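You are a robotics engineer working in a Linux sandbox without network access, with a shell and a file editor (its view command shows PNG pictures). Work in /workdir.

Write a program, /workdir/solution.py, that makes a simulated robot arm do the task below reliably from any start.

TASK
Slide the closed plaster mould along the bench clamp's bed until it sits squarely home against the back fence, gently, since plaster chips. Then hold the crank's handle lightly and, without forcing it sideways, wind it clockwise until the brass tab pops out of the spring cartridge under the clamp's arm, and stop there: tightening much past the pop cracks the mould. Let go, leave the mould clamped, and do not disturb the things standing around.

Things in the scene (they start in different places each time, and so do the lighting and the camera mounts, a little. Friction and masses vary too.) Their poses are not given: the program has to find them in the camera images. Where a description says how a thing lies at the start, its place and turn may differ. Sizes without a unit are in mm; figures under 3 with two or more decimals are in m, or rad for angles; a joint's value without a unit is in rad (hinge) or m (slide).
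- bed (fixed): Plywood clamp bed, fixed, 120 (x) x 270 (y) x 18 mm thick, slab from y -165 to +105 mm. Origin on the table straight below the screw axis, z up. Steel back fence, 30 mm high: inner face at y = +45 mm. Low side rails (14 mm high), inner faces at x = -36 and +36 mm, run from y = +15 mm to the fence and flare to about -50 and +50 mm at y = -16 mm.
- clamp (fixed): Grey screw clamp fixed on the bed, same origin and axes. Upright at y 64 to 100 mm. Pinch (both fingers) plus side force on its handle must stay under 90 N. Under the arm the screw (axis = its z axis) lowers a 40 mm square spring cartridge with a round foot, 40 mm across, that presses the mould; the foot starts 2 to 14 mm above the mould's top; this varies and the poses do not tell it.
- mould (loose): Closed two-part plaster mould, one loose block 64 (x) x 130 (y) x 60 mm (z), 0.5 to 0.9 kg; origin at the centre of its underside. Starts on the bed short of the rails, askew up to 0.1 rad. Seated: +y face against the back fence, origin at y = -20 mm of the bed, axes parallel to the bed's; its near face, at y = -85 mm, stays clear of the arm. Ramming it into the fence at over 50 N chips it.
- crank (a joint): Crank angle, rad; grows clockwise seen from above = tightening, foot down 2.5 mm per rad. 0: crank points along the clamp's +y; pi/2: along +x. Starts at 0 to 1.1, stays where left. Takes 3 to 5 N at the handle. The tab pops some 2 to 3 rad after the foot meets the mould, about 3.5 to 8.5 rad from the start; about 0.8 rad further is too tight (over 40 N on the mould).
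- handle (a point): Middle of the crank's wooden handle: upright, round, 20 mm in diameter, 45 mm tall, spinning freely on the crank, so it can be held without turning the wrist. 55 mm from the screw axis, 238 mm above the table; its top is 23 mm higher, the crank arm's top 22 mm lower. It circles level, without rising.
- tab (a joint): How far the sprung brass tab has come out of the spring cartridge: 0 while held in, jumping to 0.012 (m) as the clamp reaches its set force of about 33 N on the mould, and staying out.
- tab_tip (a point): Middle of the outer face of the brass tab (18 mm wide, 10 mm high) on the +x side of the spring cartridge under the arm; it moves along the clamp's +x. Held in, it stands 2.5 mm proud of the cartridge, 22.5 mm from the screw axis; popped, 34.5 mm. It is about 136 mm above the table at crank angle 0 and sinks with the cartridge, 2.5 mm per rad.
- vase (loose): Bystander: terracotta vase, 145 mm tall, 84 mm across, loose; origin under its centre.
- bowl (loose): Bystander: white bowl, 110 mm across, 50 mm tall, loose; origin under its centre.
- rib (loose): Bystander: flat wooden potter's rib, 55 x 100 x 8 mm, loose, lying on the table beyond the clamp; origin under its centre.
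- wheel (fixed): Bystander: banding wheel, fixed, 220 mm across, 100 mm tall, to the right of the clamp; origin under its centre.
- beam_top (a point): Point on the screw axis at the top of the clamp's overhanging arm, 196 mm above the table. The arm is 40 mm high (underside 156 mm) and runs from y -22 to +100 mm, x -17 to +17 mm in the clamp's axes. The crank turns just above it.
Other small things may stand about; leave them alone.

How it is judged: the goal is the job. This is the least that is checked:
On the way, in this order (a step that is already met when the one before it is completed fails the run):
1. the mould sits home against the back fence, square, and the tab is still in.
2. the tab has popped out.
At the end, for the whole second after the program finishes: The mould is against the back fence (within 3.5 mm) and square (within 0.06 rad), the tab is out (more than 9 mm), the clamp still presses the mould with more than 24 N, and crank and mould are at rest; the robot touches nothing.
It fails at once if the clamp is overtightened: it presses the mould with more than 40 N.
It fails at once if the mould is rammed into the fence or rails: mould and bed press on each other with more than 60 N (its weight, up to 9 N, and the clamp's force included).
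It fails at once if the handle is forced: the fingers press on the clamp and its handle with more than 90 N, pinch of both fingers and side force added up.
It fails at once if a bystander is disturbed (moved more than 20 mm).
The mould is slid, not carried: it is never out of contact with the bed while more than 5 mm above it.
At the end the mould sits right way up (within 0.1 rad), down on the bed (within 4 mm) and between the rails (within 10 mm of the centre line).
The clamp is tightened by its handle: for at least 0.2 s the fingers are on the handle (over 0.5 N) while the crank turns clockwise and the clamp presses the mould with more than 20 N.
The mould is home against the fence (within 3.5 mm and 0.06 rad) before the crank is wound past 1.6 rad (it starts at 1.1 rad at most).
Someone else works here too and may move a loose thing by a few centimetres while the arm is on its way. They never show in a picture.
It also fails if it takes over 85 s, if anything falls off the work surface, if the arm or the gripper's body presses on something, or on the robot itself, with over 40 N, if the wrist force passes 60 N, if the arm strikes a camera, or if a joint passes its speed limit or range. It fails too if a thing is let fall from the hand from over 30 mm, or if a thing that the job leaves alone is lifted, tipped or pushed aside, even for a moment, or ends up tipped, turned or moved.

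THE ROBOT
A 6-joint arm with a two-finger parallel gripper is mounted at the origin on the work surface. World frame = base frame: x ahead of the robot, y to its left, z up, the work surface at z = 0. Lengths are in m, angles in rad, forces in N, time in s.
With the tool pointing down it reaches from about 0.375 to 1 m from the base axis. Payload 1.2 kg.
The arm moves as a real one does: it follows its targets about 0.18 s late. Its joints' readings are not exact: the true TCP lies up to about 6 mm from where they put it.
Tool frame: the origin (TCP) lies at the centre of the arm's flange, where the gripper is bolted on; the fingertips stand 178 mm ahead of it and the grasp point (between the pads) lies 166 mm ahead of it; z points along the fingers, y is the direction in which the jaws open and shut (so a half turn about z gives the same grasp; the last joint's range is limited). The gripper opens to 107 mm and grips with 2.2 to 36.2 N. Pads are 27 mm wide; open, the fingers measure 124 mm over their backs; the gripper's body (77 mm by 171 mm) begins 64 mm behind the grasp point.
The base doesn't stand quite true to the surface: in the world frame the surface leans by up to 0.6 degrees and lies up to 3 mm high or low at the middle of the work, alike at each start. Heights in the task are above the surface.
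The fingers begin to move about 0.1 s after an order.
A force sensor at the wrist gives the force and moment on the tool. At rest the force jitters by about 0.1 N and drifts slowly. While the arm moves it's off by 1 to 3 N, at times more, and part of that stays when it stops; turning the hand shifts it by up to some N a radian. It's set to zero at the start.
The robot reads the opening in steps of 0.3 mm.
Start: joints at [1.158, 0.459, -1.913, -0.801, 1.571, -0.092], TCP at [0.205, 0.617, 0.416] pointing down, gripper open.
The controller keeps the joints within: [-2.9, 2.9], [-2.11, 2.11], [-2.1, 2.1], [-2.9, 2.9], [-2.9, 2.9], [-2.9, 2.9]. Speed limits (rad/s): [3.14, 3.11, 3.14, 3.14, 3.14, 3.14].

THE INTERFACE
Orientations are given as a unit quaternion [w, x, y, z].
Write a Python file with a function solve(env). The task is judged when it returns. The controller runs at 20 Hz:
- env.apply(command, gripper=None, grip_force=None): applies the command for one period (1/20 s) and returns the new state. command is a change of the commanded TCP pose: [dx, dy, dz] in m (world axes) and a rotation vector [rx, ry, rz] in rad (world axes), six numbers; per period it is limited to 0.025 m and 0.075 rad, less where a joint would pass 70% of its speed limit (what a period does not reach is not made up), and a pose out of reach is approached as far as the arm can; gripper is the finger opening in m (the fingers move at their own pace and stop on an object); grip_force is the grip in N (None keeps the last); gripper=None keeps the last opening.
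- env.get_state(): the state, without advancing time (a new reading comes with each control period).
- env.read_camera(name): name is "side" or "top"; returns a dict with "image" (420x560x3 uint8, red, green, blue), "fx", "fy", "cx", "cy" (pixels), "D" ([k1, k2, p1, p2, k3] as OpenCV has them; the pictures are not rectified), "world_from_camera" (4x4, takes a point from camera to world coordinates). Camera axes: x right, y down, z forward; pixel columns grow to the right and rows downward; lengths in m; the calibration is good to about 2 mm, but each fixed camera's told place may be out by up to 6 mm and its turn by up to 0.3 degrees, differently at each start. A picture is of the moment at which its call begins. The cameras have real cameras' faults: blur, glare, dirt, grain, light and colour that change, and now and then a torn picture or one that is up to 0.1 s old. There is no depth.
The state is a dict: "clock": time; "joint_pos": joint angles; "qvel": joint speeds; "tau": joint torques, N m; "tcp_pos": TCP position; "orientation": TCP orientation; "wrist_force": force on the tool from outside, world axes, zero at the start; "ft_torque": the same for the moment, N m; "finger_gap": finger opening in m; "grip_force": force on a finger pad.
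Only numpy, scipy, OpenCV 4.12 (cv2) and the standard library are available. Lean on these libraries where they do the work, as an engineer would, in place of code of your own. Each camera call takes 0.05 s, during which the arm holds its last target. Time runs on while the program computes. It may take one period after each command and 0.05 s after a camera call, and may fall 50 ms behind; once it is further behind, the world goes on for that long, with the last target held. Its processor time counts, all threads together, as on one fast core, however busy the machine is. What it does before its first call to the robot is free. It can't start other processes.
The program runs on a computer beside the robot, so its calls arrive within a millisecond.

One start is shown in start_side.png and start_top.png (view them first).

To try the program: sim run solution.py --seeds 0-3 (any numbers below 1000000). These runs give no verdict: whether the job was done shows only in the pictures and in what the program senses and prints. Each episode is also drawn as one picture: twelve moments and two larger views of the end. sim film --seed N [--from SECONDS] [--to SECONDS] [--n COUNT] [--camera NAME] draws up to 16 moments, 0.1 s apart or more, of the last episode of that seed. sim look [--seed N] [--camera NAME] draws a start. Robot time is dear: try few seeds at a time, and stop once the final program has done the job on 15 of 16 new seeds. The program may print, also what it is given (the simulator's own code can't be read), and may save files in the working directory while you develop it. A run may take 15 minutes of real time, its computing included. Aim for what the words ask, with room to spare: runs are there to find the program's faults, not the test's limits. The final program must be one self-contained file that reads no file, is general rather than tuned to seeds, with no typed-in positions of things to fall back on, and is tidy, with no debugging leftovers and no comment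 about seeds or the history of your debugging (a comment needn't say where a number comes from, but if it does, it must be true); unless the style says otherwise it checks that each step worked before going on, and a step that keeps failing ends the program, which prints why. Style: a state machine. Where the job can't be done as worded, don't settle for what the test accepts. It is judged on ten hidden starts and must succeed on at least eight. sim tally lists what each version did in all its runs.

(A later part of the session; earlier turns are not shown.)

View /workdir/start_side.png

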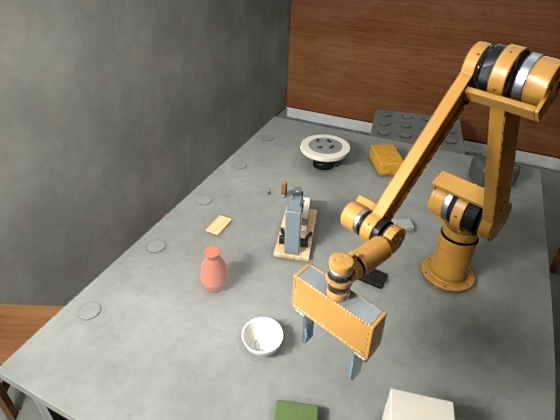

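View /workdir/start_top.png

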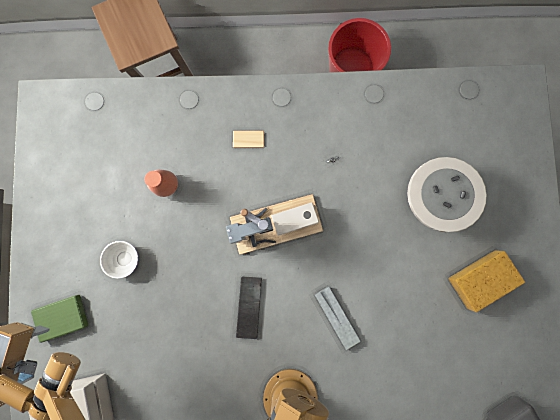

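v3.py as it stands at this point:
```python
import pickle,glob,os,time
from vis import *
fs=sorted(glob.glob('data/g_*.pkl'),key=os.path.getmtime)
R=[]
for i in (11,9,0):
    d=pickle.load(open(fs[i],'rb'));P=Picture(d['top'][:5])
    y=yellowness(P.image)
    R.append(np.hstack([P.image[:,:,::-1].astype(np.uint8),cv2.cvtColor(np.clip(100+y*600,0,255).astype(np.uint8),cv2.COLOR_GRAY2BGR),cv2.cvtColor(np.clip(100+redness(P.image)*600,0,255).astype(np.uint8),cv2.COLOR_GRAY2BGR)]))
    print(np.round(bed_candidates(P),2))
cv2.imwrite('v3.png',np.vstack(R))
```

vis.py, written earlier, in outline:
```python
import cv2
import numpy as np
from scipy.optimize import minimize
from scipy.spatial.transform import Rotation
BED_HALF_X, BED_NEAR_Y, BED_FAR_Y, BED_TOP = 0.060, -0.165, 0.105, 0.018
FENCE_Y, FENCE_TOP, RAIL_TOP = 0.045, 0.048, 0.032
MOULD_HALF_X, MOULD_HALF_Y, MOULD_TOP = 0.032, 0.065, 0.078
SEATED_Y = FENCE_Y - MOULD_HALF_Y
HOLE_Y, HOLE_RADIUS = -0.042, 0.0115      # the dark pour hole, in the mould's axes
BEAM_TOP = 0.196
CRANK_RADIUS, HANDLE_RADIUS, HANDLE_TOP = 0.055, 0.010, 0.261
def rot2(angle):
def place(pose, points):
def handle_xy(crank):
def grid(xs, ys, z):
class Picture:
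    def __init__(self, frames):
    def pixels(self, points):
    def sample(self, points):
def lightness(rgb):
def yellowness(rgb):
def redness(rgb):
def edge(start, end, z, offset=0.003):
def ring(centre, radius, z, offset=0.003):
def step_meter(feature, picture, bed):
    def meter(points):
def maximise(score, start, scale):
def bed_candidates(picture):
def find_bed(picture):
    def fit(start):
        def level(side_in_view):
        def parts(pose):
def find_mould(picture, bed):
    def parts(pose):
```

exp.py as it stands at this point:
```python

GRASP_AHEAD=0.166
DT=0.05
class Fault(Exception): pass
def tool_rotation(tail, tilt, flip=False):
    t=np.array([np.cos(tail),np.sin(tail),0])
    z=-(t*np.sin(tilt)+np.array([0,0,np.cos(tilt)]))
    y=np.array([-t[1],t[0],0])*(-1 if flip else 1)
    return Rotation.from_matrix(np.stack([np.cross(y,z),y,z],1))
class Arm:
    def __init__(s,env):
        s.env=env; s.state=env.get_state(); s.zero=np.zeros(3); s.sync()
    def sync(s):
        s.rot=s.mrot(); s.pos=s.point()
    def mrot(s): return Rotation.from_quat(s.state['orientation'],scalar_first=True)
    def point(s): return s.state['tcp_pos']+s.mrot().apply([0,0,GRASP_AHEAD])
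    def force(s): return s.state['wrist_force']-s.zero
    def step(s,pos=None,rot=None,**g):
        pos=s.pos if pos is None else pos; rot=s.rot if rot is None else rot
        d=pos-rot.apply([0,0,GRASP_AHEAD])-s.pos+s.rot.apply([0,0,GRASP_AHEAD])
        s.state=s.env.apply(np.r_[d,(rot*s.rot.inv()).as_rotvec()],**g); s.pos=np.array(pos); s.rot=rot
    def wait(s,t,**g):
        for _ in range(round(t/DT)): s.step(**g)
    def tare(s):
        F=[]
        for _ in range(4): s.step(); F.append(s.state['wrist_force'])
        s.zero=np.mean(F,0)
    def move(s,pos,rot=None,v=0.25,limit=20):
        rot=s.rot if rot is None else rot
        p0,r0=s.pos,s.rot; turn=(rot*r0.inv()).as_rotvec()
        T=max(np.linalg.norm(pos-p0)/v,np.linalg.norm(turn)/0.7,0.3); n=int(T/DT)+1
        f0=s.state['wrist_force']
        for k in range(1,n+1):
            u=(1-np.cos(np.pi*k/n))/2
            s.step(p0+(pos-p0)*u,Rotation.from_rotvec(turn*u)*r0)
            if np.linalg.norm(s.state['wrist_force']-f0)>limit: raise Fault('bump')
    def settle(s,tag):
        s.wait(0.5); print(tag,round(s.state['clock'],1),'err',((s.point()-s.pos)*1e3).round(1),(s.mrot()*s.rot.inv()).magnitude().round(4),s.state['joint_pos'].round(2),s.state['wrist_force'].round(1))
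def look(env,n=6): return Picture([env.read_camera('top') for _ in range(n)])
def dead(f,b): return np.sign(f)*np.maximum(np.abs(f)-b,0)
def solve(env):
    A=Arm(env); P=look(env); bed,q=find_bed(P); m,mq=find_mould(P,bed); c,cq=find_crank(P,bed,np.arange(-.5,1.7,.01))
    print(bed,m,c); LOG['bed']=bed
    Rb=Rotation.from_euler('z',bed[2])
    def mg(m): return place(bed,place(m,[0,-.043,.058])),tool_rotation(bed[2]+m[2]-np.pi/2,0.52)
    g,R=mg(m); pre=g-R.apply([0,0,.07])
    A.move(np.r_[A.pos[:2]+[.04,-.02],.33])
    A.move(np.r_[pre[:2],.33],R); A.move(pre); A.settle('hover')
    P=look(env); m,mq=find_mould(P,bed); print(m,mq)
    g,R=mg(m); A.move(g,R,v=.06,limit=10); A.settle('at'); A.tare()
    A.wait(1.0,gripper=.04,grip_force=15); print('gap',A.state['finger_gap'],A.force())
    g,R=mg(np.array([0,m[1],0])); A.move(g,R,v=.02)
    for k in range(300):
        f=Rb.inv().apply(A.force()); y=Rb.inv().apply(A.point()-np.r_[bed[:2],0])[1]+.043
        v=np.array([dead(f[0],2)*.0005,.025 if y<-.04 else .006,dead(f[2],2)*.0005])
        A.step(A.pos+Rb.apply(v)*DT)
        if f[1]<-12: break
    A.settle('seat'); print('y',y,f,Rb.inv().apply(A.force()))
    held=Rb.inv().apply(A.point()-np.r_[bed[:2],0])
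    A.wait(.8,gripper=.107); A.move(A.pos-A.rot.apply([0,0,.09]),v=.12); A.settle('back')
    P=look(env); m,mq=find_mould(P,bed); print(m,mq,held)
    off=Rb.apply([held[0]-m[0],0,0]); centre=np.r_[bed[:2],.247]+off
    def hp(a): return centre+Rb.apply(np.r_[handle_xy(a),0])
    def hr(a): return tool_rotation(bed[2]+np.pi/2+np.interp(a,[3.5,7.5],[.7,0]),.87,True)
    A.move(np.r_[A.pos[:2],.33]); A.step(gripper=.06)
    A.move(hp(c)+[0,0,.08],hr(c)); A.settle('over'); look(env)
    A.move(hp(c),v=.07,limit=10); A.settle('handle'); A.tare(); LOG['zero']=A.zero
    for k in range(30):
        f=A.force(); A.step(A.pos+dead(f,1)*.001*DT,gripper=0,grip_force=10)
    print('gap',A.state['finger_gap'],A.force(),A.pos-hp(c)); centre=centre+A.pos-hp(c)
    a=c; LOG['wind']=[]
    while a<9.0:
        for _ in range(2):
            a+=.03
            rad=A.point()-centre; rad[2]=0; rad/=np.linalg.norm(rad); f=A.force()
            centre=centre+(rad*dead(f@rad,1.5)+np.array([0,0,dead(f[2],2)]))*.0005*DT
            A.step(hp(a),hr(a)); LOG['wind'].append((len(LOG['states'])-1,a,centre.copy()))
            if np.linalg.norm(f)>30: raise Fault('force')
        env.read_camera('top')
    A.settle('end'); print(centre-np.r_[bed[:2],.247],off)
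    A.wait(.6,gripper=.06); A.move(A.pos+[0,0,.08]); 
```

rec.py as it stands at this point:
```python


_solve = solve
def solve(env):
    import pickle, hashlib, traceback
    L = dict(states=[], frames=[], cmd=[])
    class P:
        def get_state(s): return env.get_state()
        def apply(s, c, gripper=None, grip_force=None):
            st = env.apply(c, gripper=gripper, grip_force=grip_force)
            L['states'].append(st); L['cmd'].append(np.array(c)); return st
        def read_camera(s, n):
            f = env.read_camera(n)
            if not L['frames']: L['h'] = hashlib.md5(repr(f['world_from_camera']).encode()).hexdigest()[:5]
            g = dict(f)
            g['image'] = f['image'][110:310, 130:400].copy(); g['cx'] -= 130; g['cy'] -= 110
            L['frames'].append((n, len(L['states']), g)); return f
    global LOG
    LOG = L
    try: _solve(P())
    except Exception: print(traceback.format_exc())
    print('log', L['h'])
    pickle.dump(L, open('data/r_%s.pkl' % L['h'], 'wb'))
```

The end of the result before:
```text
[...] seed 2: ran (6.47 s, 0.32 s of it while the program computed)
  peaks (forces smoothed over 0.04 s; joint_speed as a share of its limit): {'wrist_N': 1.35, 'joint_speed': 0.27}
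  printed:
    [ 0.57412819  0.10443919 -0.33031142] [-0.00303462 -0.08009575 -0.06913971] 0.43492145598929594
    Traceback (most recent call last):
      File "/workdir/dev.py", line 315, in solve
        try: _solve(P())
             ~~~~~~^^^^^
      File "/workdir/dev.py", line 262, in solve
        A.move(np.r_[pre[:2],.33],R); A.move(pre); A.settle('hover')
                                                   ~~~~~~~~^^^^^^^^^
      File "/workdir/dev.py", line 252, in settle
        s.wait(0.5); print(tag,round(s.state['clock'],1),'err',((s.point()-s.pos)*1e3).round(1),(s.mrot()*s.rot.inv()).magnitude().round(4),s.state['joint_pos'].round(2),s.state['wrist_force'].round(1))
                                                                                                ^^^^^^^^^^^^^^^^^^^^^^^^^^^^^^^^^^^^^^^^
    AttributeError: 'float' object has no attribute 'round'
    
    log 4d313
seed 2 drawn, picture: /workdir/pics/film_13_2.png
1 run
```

```bash
cd /workdir; sed -i 's/(s.mrot()\*s.rot.inv()).magnitude().round(4)/round((s.mrot()*s.rot.inv()).magnitude(),4)/' exp.py; cat vis.py exp.py rec.py > dev.py; sim run dev.py --seeds 2; python3 v3.py | tail -16
```

```text
seed 2: ran (58.07 s, 0.32 s of it while the program computed)
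  peaks (forces smoothed over 0.04 s; joint_speed as a share of its limit): {'wrist_N': 1.39, 'joint_speed': 0.31}
  printed:
    [ 0.57412819  0.10443919 -0.33031142] [-0.00303462 -0.08009575 -0.06913971] 0.43492145598929594
    hover 5.2 err [104.2  50.5  83.3] 0.1006 [-0.23  0.52 -2.1  -1.06  2.02 -1.42] [-0.1 -0.4 -0.2]
    [ 0.0053963  -0.08168087 -0.27068049] (np.float32(0.2005543), np.float32(0.81081337))
    at 7.2 err [121.5  51.5  85.7] 0.1124 [-0.16  0.68 -2.1  -1.33  2.   -1.12] [-0.1 -0.5 -0.1]
    gap 0.04002 [ 0.03933544  0.10884141 -0.00929054]
    seat 24.3 err [122.8  47.   85.3] 0.113 [-0.04  0.71 -1.94 -1.13  2.01 -1.29] [-0.1 -0.2 -0. ]
    y 0.09134095565512504 [0.08712661 0.17811253 0.14476783] [0.13696833 0.27673926 0.03761256]
    back 26.4 err [122.7  47.3  84.5] 0.114 [-0.11  0.55 -1.94 -0.94  2.01 -1.36] [-0.  -0.3 -0.3]
    [-0.01599332 -0.11724302 -0.36894939] (np.float32(-0.015771072), np.float32(0.7319277)) [0.10095696 0.0496418  0.14330242]
    over 30.2 err [129.8  42.3 102.7] 0.1129 [ 0.3   0.72 -1.11 -0.23  0.62 -1.59] [-0.2  1.  -0.1]
    handle 32.2 err [129.9  42.5 102.6] 0.1129 [ 0.3   0.78 -1.22 -0.4   0.62 -1.59] [-0.1  1.1 -0. ]
    gap 0.000348 [0.00344397 0.04279923 0.06272557] [0. 0. 0.]
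    end 55.8 err [118.6  48.6  99.9] 0.1081 [ 0.17  0.88 -0.77  0.58  0.83 -0.77] [ 0.2  0.3 -0.1]
    [ 0.1106281  -0.03793137  0.        ] [ 0.1106281  -0.03793137  0.        ]
    log 4d313
seed 2 drawn, picture: /workdir/pics/film_14_2.png
1 run
[[ 0.6   0.23  0.26]
 [ 0.62  0.18 -2.88]
 [ 0.63  0.13  0.35]
 [ 0.65  0.07 -2.79]
 [ 0.51  0.2   0.35]
 [ 0.53  0.14 -2.79]
 [ 0.71  0.2   0.26]
 [ 0.72  0.14 -2.88]
 [ 0.29 -0.52  0.44]
 [ 0.31 -0.58 -2.71]
 [ 0.32 -0.6   0.44]
 [ 0.35 -0.65 -2.71]
 [ 1.05 -0.12  1.57]
 [ 1.11 -0.12 -1.57]
 [ 0.68  0.41  2.97]
 [ 0.69  0.47 -0.17]]
```

```bash
cd /workdir; cat > kin.py <<'E'
import pickle,numpy as np
from scipy.spatial.transform import Rotation as R
L=pickle.load(open('data/r_4d313.pkl','rb'))
S=L['states'][::3]
Q=np.array([s['joint_pos'] for s in S]);P=np.array([s['tcp_pos'] for s in S]);O=R.from_quat([s['orientation'] for s in S],scalar_first=True)
import itertools
best=[]
for s5,s6,ax5,ax6 in itertools.product((1,-1),(1,-1),'xz','xyz'):
  for sg in itertools.product((1,-1),repeat=2):
    Rs=[R.from_euler('z',Q[:,0])]
    Rs.append(Rs[-1]*R.from_euler('y',Q[:,1]));Rs.append(Rs[-1]*R.from_euler('y',sg[0]*Q[:,2]));Rs.append(Rs[-1]*R.from_euler('y',sg[1]*Q[:,3]))
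    Rs.append(Rs[-1]*R.from_euler(ax5,s5*Q[:,4]));Rs.append(Rs[-1]*R.from_euler(ax6,s6*Q[:,5]))
    E=Rs[-1].inv()*O; e=(E*E[0].inv()).magnitude().max()
    best.append((e,s5,s6,ax5,ax6,sg,E[0].as_matrix().round(3),Rs))
best.sort(key=lambda b:b[0])
for b in best[:3]: print(b[:7])
Rs=best[0][7]
A=np.concatenate([r.as_matrix() for r in Rs],2).reshape(-1,18)
x,*_=np.linalg.lstsq(A,P.ravel(),rcond=1e-6);print(x.reshape(6,3).round(4),np.abs(A@x-P.ravel()).max())
E
python3 kin.py
```

View /workdir/pics/film_14_2.png

```text
(np.float64(1.0220686874352608e-15), 1, -1, 'z', 'y', (-1, 1), array([[-0., -1., -0.],
       [ 0.,  0., -1.],
       [ 1., -0.,  0.]]))
(np.float64(1.1978096351845784), 1, -1, 'x', 'y', (1, -1), array([[ 0.794, -0.019, -0.607],
       [-0.607, -0.056, -0.793],
       [-0.019,  0.998, -0.056]]))
(np.float64(1.283817756948088), -1, -1, 'z', 'z', (1, -1), array([[-0.019,  0.998, -0.056],
       [ 0.794, -0.019, -0.607],
       [-0.607, -0.056, -0.793]]))
[[ 0.      0.015   0.2636]
 [-0.      0.015   0.5184]
 [-0.      0.015   0.3791]
 [-0.      0.015   0.0769]
 [ 0.     -0.0201  0.0769]
 [-0.     -0.0201 -0.    ]] 1.4432899320127035e-15
```

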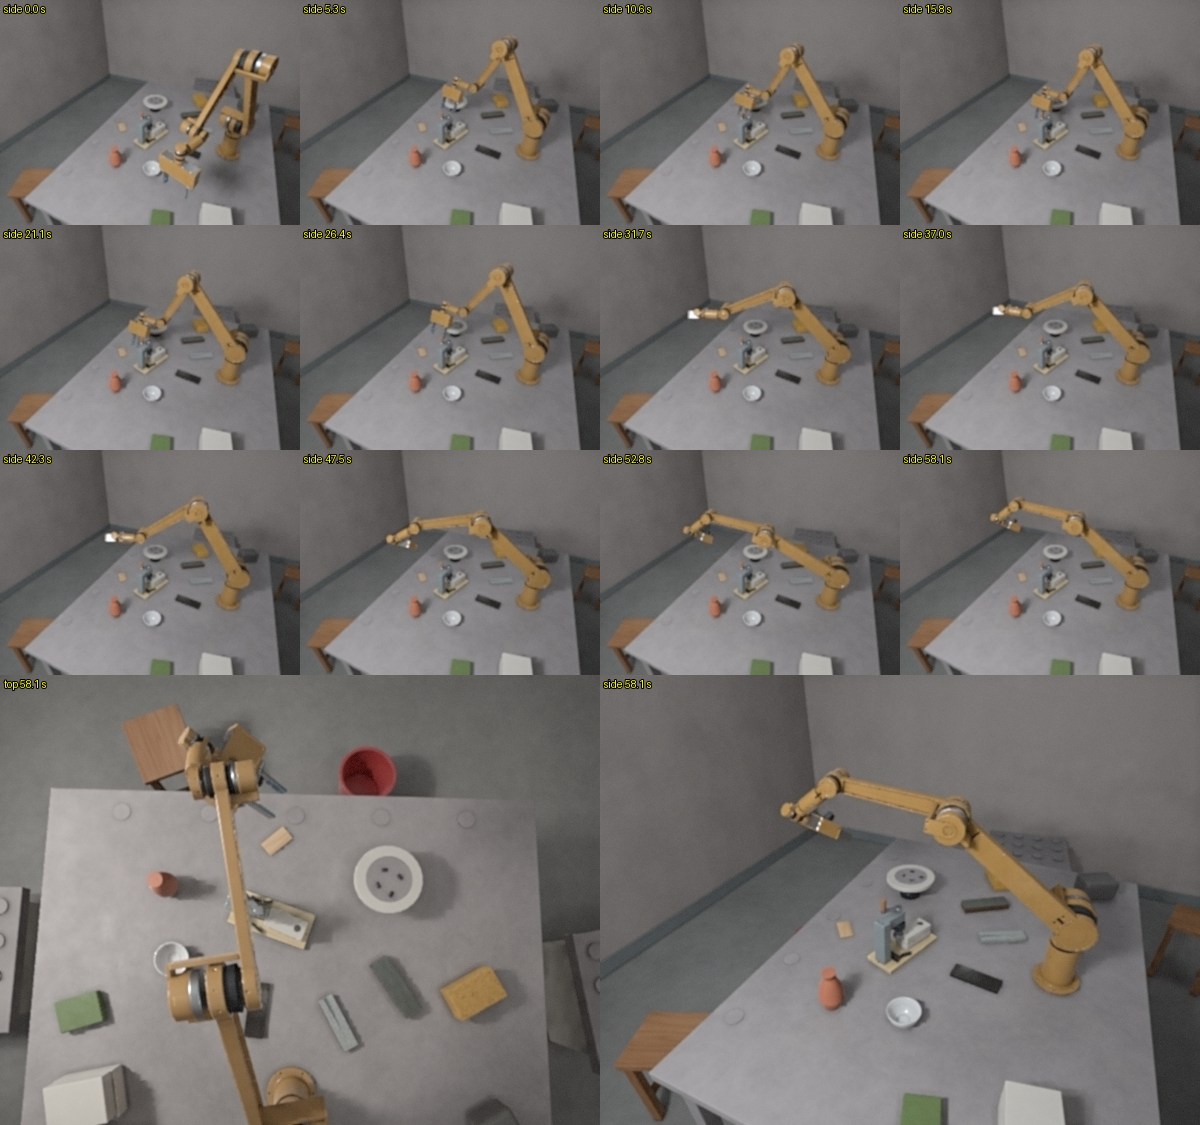

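```bash
cd /workdir; cat > kin.py <<'E'
import numpy as np
from scipy.spatial.transform import Rotation
SHOULDER_Z, UPPER_ARM, FOREARM = 0.2636, 0.5184, 0.3791
WRIST_OFFSET, WRIST_LINK, FLANGE = 0.060, 0.1538, 0.0402
GRASP_AHEAD=0.166
TOOL_IN_WRIST = Rotation.from_matrix([[0, -1, 0], [0, 0, -1], [1, 0, 0]])
def forward(q):
    pitch = np.cumsum([q[1], -q[2], q[3]])
    links = np.array([UPPER_ARM, FOREARM, WRIST_LINK])
    wrist = Rotation.from_euler("z", q[0]).apply(
        [links @ np.sin(pitch), WRIST_OFFSET, SHOULDER_Z + links @ np.cos(pitch)])
    rot = (Rotation.from_euler("ZYZ", [q[0], pitch[2], q[4]])
           * Rotation.from_euler("y", -q[5]) * TOOL_IN_WRIST)
    return wrist + rot.apply([0, 0, FLANGE + GRASP_AHEAD]), rot
def inverse(point, rot):
    x, y, z = point - rot.apply([0, 0, FLANGE + GRASP_AHEAD])
    base = np.arctan2(y, x) - np.arcsin(WRIST_OFFSET / np.hypot(x, y))
    hand = Rotation.from_euler("z", -base) * rot
    axis = hand.apply([0, 0, 1])
    bend = -np.arccos(-axis[1])
    pitch = np.arctan2(axis[2], -axis[0]) % (2 * np.pi)
    if pitch<1.5: pitch+=2*np.pi
    spin = -(Rotation.from_euler("YZ", [pitch, bend]).inv() * hand * TOOL_IN_WRIST.inv()).as_rotvec()[1]
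    out = np.sqrt(x * x + y * y - WRIST_OFFSET ** 2) - WRIST_LINK * np.sin(pitch)
    up = z - SHOULDER_Z - WRIST_LINK * np.cos(pitch)
    elbow = np.arccos(np.clip((out ** 2 + up ** 2 - UPPER_ARM ** 2 - FOREARM ** 2) / (2 * UPPER_ARM * FOREARM), -1, 1))
    shoulder = np.arctan2(out, up) - np.arctan2(FOREARM * np.sin(elbow), UPPER_ARM + FOREARM * np.cos(elbow))
    return np.array([base, shoulder, -elbow, pitch - shoulder - elbow, bend, spin])
def tool_rotation(tail, tilt, flip=False):
    t=np.array([np.cos(tail),np.sin(tail),0])
    z=-(t*np.sin(tilt)+np.array([0,0,np.cos(tilt)]))
    y=np.array([-t[1],t[0],0])*(-1 if flip else 1)
    return Rotation.from_matrix(np.stack([np.cross(y,z),y,z],1))
E
cat > an.py <<'E'
from kin import *
from vis import *
import itertools
np.set_printoptions(precision=2,suppress=True,linewidth=160)
print(forward([1.158,.459,-1.913,-.801,1.571,-.092])); q=np.array([.1,.7,-1.6,2.2,-1.2,.5]);print(inverse(*forward(q)))
beds=[np.array(b) for b in itertools.product((.44,.52,.61),(-.11,.05,.25),(-.42,0,.42))]
for tilt in (0,.3,.5):
  for fl in (0,1):
    Q=np.array([inverse(place(b,[0,y,z]),tool_rotation(b[2]-np.pi/2,tilt,fl)) for b in beds for y,z in((-.16,.058),(-.06,.058),(-.18,.13),(-.16,.32))])
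    print('mould',tilt,fl,Q.min(0),Q.max(0))
for tilt in (.6,.75,.9):
  for tail in (0,.3,.6,.9,1.2,1.57):
    Q=np.array([inverse(place(b,np.r_[handle_xy(a),.247]),tool_rotation(b[2]+np.pi/2+tail,tilt,0)) for b in beds for a in np.arange(0,6.2,.8)])
    print('handle',tilt,tail,Q.min(0),Q.max(0))
print('tail relative to radial')
for tilt in (.6,.75,.9,1.05):
  for tail in (1.6,1.9,2.2,2.5,2.8):
    Q=np.array([inverse(place(b,np.r_[handle_xy(a),.247]),tool_rotation(np.arctan2(b[1],b[0])+tail,tilt,0)) for b in beds for a in np.arange(0,6.2,.8)])
    print('handle',tilt,tail,Q.min(0),Q.max(0))
E
python3 an.py
```

```text
(array([0.2 , 0.62, 0.25]), Rotation.from_matrix(array([[ 0.32,  0.95, -0.  ],
                            [ 0.95, -0.32, -0.  ],
                            [-0.  , -0.  , -1.  ]])))
[ 0.1  0.7 -1.6  2.2 -1.2  0.5]
mould 0 0 [-0.77  0.44 -1.91  1.98 -1.57  0.56] [ 0.31  1.38 -0.    3.43 -1.57  2.3 ]
mould 0 1 [-0.77  0.44 -1.91  1.98 -1.57 -2.58] [ 0.31  1.38 -0.    3.43 -1.57 -0.84]
mould 0.3 0 [-0.89  0.37 -2.01  1.81 -1.87  0.49] [ 0.2   1.62 -0.    3.62 -1.71  2.21]
mould 0.3 1 [-0.89  0.37 -2.01  1.81 -1.87 -2.66] [ 0.2   1.62 -0.    3.62 -1.71 -0.93]
mould 0.5 0 [-0.96  0.35 -2.06  1.71 -2.07  0.43] [ 0.12  1.66 -0.    3.74 -1.79  2.17]
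mould 0.5 1 [-0.96  0.35 -2.06  1.71 -2.07 -2.72] [ 0.12  1.66 -0.    3.74 -1.79 -0.97]
handle 0.6 0 [-0.31  0.41 -1.93  1.98 -1.28 -2.39] [ 0.72  1.48 -0.    3.73 -0.97 -0.45]
handle 0.6 0.3 [-0.38  0.32 -2.    1.85 -1.31 -2.75] [ 0.73  1.46 -0.    3.62 -0.97 -0.69]
handle 0.6 0.6 [-0.48  0.27 -2.06  1.79 -1.53 -3.09] [ 0.74  1.43 -0.    3.47 -0.97 -0.96]
handle 0.6 0.9 [-0.59  0.26 -2.08  1.78 -1.76 -3.13] [ 0.74  1.21 -0.42  3.06 -0.97  3.14]
handle 0.6 1.2 [-0.68  0.24 -2.1   1.78 -1.96 -3.14] [ 0.73  1.06 -0.69  2.76 -0.97  3.13]
handle 0.6 1.57 [-0.75  0.24 -2.1   1.77 -2.12 -3.12] [ 0.71  0.91 -0.92  2.45 -1.03  3.14]
handle 0.75 0 [-0.25  0.39 -1.98  1.85 -1.23 -2.4 ] [ 0.76  1.52 -0.    3.83 -0.82 -0.39]
handle 0.75 0.3 [-0.35  0.28 -2.08  1.69 -1.24 -2.76] [ 0.78  1.51 -0.    3.71 -0.82 -0.61]
handle 0.75 0.6 [-0.48  0.22 -2.14  1.61 -1.52 -3.09] [ 0.78  1.47 -0.    3.52 -0.82 -0.86]
handle 0.75 0.9 [-0.62  0.19 -2.17  1.61 -1.82 -3.13] [ 0.79  1.23 -0.44  3.06 -0.82  3.14]
handle 0.75 1.2 [-0.73  0.18 -2.19  1.6  -2.07 -3.14] [ 0.78  1.05 -0.75  2.68 -0.82  3.13]
handle 0.75 1.57 [-0.81  0.18 -2.19  1.59 -2.27 -3.12] [ 0.76  0.87 -1.03  2.29 -0.89  3.14]
handle 0.9 0 [-0.21  0.39 -2.03  1.7  -1.19 -2.43] [ 0.8   1.57 -0.    3.94 -0.67 -0.33]
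handle 0.9 0.3 [-0.32  0.25 -2.16  1.51 -1.16 -2.79] [ 0.82  1.55 -0.    3.82 -0.67 -0.51]
handle 0.9 0.6 [-0.47  0.17 -2.23  1.42 -1.51 -3.09] [ 0.82  1.51 -0.    3.59 -0.67 -0.75]
handle 0.9 0.9 [-0.64  0.14 -2.27  1.41 -1.87 -3.13] [ 0.83  1.26 -0.46  3.08 -0.67  3.14]
handle 0.9 1.2 [-0.78  0.13 -2.29  1.41 -2.19 -3.14] [ 0.83  1.05 -0.8   2.6  -0.67  3.13]
handle 0.9 1.57 [-0.87  0.13 -2.29  1.4  -2.42 -3.12] [ 0.81  0.83 -1.14  2.12 -0.74  3.14]
tail relative to radial
handle 0.6 1.6 [-0.24  0.6  -1.8   2.35 -0.99 -1.6 ] [ 0.73  1.25 -0.35  3.15 -0.97 -1.31]
handle 0.6 1.9 [-0.25  0.5  -1.88  2.16 -1.01 -1.97] [ 0.74  1.09 -0.64  2.83 -0.97 -1.66]
handle 0.6 2.2 [-0.3   0.4  -1.96  1.98 -1.12 -2.35] [ 0.72  0.96 -0.85  2.56 -1.02 -2.04]
handle 0.6 2.5 [-0.37  0.31 -2.03  1.85 -1.29 -2.71] [ 0.67  0.86 -1.    2.36 -1.14 -2.41]
handle 0.6 2.8 [-0.47  0.25 -2.09  1.79 -1.51 -3.05] [ 0.6   0.8  -1.1   2.23 -1.33 -2.77]
handle 0.75 1.6 [-0.19  0.65 -1.81  2.35 -0.85 -1.56] [ 0.78  1.28 -0.36  3.17 -0.82 -1.21]
handle 0.75 1.9 [-0.2   0.53 -1.9   2.09 -0.86 -1.97] [ 0.79  1.09 -0.69  2.76 -0.82 -1.6 ]
handle 0.75 2.2 [-0.25  0.39 -2.    1.86 -0.99 -2.36] [ 0.77  0.93 -0.94  2.42 -0.87 -2.02]
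handle 0.75 2.5 [-0.34  0.28 -2.1   1.69 -1.21 -2.72] [ 0.71  0.81 -1.12  2.17 -1.02 -2.42]
handle 0.75 2.8 [-0.46  0.2  -2.17  1.61 -1.49 -3.06] [ 0.63  0.73 -1.24  2.02 -1.25 -2.78]
handle 0.9 1.6 [-0.14  0.71 -1.82  2.36 -0.73 -1.5 ] [ 0.82  1.31 -0.38  3.19 -0.67 -1.09]
handle 0.9 1.9 [-0.15  0.56 -1.91  2.02 -0.71 -1.99] [ 0.83  1.1  -0.72  2.7  -0.67 -1.52]
handle 0.9 2.2 [-0.2   0.39 -2.04  1.72 -0.87 -2.41] [ 0.81  0.9  -1.02  2.27 -0.72 -2.01]
handle 0.9 2.5 [-0.3   0.25 -2.17  1.51 -1.12 -2.75] [ 0.75  0.76 -1.24  1.96 -0.89 -2.45]
handle 0.9 2.8 [-0.45  0.15 -2.26  1.42 -1.47 -3.06] [ 0.65  0.68 -1.38  1.79 -1.18 -2.81]
handle 1.05 1.6 [-0.11  0.79 -1.83  2.39 -0.62 -1.44] [ 0.85  1.35 -0.4   3.23 -0.52 -0.94]
handle 1.05 1.9 [-0.11  0.6  -1.93  1.95 -0.57 -2.03] [ 0.87  1.11 -0.76  2.64 -0.52 -1.43]
handle 1.05 2.2 [-0.16  0.39 -2.09  1.55 -0.76 -2.49] [ 0.85  0.88 -1.11  2.09 -0.57 -2.03]
handle 1.05 2.5 [-0.27  0.22 -2.25  1.31 -1.05 -2.8 ] [ 0.79  0.72 -1.36  1.74 -0.77 -2.51]
handle 1.05 2.8 [-0.44  0.12 -2.35  1.21 -1.45 -3.07] [ 0.68  0.63 -1.5   1.56 -1.11 -2.85]
```

```bash
cd /workdir; python3 - <<'E'
s=open('exp.py').read()
a=s.index("def tool_rotation");b=s.index("class Arm")
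s=s[:a]+"from scipy.interpolate import PchipInterpolator\n"+s[b:]
s=s.replace("    def settle(s,tag):",'''    def joints(s,ways):
        ways=np.array([s.state['joint_pos']]+list(ways))
        knots=np.r_[0,np.cumsum(np.linalg.norm(np.diff(ways,axis=0),axis=1))]
        path=PchipInterpolator(knots/knots[-1],ways)
        u=np.linspace(0,1,61); ps=[forward(q) for q in path(u)]
        cost=[max(np.linalg.norm(b[0]-a[0])/.35,(b[1]*a[1].inv()).magnitude()/1.2,np.abs(dq).max()/1.6) for a,b,dq in zip(ps,ps[1:],np.diff(path(u),axis=0))]
        t=np.r_[0,np.cumsum(cost)]; n=int(t[-1]/DT)+1
        prog=np.convolve(np.r_[np.zeros(7),np.linspace(0,t[-1],n+1)[1:],np.full(7,t[-1])],np.ones(8)/8,'valid')
        worst=0
        for q in path(np.interp(prog,t,u)):
            s.step(*forward(q)); worst=max(worst,np.abs(q-s.state['joint_pos']).max())
            if worst>.8: raise Fault('lost %s %s'%(q,s.state['joint_pos']))
        print('worst',worst)
    def settle(s,tag):''')
s=s.replace("print(tag,round","print(tag,round").replace("s.state['wrist_force'].round(1))","s.state['wrist_force'].round(1)); s.sync()")
s=s.replace("-np.pi/2,0.52)","-np.pi/2,0.52,True)")
s=s.replace('''    A.move(np.r_[A.pos[:2]+[.04,-.02],.33])
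    A.move(np.r_[pre[:2],.33],R); A.move(pre); A.settle('hover')''','''    def transit(p): return inverse(np.r_[p[:2],.33],Rotation.from_euler('z',np.arctan2(p[1],p[0]))*Rotation.from_euler('y',-.55)*tool_rotation(np.pi/2,0))
    qh=inverse(pre,R); qt=transit(pre); print(qh,qt)
    A.joints([[.85,.4,-1.5,1.2,.2,-.9],[.75,.4,-1.5,1.2,-.2,-.9],qt,qh]); A.settle('hover')''')
s=s.replace("def hr(a): return tool_rotation(bed[2]+np.pi/2+np.interp(a,[3.5,7.5],[.7,0]),.87,True)","def hr(a): return tool_rotation(np.arctan2(bed[1],bed[0])+1.85,.87)")
s=s.replace('''    A.move(np.r_[A.pos[:2],.33]); A.step(gripper=.06)
    A.move(hp(c)+[0,0,.08],hr(c));''','''    A.step(gripper=.06)
    A.joints([transit(A.pos),inverse(hp(c)+[0,0,.07],hr(c))]);''')
s=s.replace("        env.read_camera('top')\n","        env.read_camera('top')\n        if len(LOG['wind'])%10==0: env.read_camera('side')\n")
open('exp.py','w').write(s)
E
sed -i "s/g\['image'\] = .*/g['image'] = f['image'][70:330, 100:420].copy(); g['cx'] -= 100; g['cy'] -= 70/" rec.py
cat vis.py kin.py exp.py rec.py > dev.py; sim run dev.py --seeds 2
```

```text
seed 2: ran (48.8 s, 0.2 s of it while the program computed)
  peaks (forces smoothed over 0.04 s; joint_speed as a share of its limit): {'wrist_N': 17.88, 'joint_speed': 0.49}
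  printed:
    [ 0.57412819  0.10443919 -0.33031142] [-0.00303462 -0.08009575 -0.06913971] 0.43492145598929594
    [-0.40118186  0.89040731 -1.56037548  2.26259714 -2.09079547 -1.57279067] [-0.22861478  0.3797033  -1.62543949  2.16208231 -1.64755685 -1.69657376]
    worst 0.2700704980619356
    hover 5.7 err [0.4 0.1 1.5] 0.0032 [-0.4   0.89 -1.56  2.26 -2.09 -1.57] [-1.8  0.7  0.2]
    [-0.00316235 -0.08010902 -0.06745963] (np.float32(0.53596), np.float32(0.8046332))
    at 7.7 err [-0.3 -0.2 -1.1] 0.0028 [-0.33  0.98 -1.54  2.15 -2.09 -1.49] [-1.9  0.8  0. ]
    gap 0.064728 [-1.25164593 -0.09914425  1.5396948 ]
    seat 14.8 err [-1.1 -2.9 -0.4] 0.0089 [-0.21  1.   -1.47  2.18 -2.08 -1.43] [-12.4 -13.1   4.2]
    y -0.018525973959656397 [ -4.19979007 -12.84497654   3.93647464] [ -5.41415328 -16.48474765   4.21049852]
    back 16.9 err [ 1.   3.3 -0.3] 0.0087 [-0.29  0.89 -1.49  2.31 -2.09 -1.53] [-1.9  0.6  0.2]
    [ 0.00462159 -0.01716775  0.03241876] (np.float32(0.25348052), np.float32(0.79025)) [-0.00102612 -0.06142939  0.05660265]
    worst 0.2290264084712803
    over 19.6 err [-0.  -0.9  2.2] 0.0034 [ 0.39  0.88 -1.03  2.72 -0.7  -1.68] [-1.8  0.2 -0.3]
    handle 21.5 err [ 0.1  0.8 -1.5] 0.0026 [ 0.39  0.95 -1.09  2.59 -0.7  -1.67] [-1.9  0.4 -0.1]
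    gap 0.019488 [ 2.37381725  0.85234084 -1.78183407] [-0.00028894 -0.00066435 -0.0008622 ]
    end 46.5 err [ 2.2 -0.3  0.8] 0.0062 [ 0.26  0.8  -1.37  2.31 -0.72 -1.87] [4.3 2.3 1.4]
    [-0.00882366  0.00437732 -0.00218982] [-0.0053424   0.00183177  0.        ]
    log 4d313
seed 2 drawn, picture: /workdir/pics/film_15_2.png
1 run
```

View /workdir/pics/film_15_2.png

```bash
cd /workdir; cat > w.py <<'E'
import pickle,sys
from vis import *
from kin import *
import matplotlib; matplotlib.use('Agg'); import matplotlib.pyplot as plt
L=pickle.load(open('data/r_%s.pkl'%sys.argv[1],'rb')); bed=L['bed']; S=L['states']
pt=np.array([s['tcp_pos']+Rotation.from_quat(s['orientation'],scalar_first=True).apply([0,0,.166]) for s in S])
F=np.array([s['wrist_force'] for s in S]);t=np.array([s['clock'] for s in S])
W=L['wind'];i=np.array([w[0] for w in W]);c=np.array([w[2] for w in W])
d=(pt[i]-c)[:,:2];ang=np.unwrap(np.arctan2(*(d@rot2(bed[2])).T));r=d/np.linalg.norm(d,axis=1)[:,None];f=F[i]-L['zero']
fig,ax=plt.subplots(3,1,figsize=(14,12));ax[0].plot(t,F[:,:2]@rot2(bed[2]),t,F[:,2]);ax[1].plot(ang,(f[:,:2]*r).sum(1),ang,f[:,0]*r[:,1]-f[:,1]*r[:,0],ang,f[:,2]);ax[2].plot(ang,(c-c[0])*1e3,ang,np.linalg.norm(d,axis=1)*1e3-55)
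[a.grid() for a in ax];plt.tight_layout();plt.savefig('v2.png',dpi=90)
T=[]
for n,k,f in L['frames']:
    if n=='top' and k>i[0]:
        a=np.interp(k-1,i,ang)
        if a<3: continue
        im=np.ascontiguousarray(Picture([f]).sample(place(bed,grid(np.arange(.09,-.03,-.0006),np.arange(.06,-.06,-.0006),.125)))[:,:,::-1].astype(np.uint8))
        cv2.putText(im,'%.2f'%a,(2,14),0,.5,(0,0,255));T.append(im)
T=T[::2];T+=[T[0]*0]*(-len(T)%9)
cv2.imwrite('v.png',np.vstack([np.hstack(T[i:i+9]) for i in range(0,len(T),9)]))
E
python3 w.py 4d313
```

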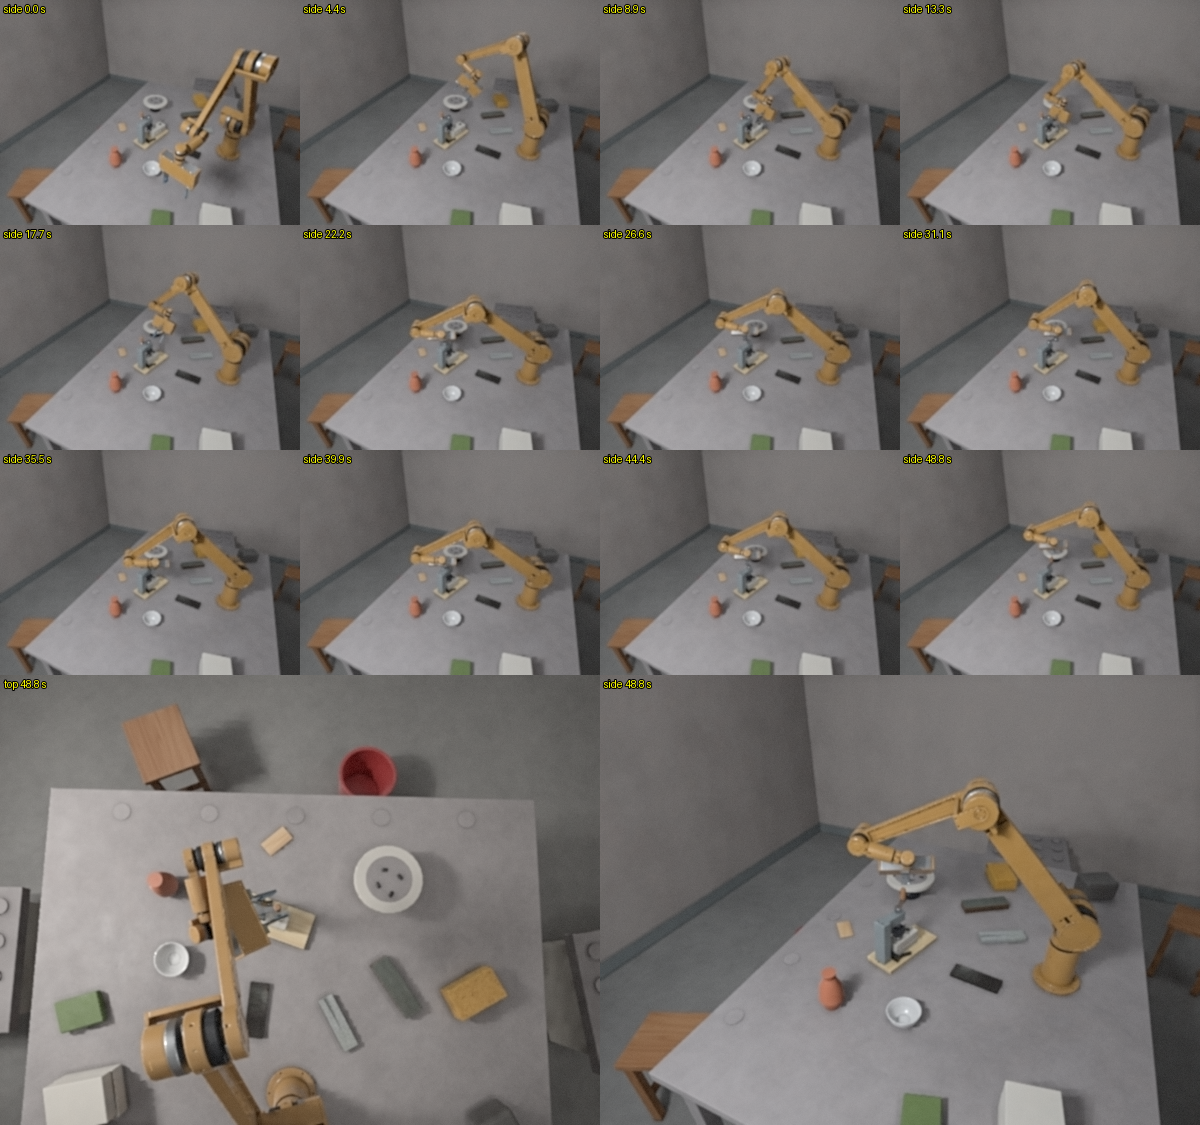

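```text
Traceback (most recent call last):
  File "/workdir/w.py", line 4, in <module>
    import matplotlib; matplotlib.use('Agg'); import matplotlib.pyplot as plt
    ^^^^^^^^^^^^^^^^^
ModuleNotFoundError: No module named 'matplotlib'
```

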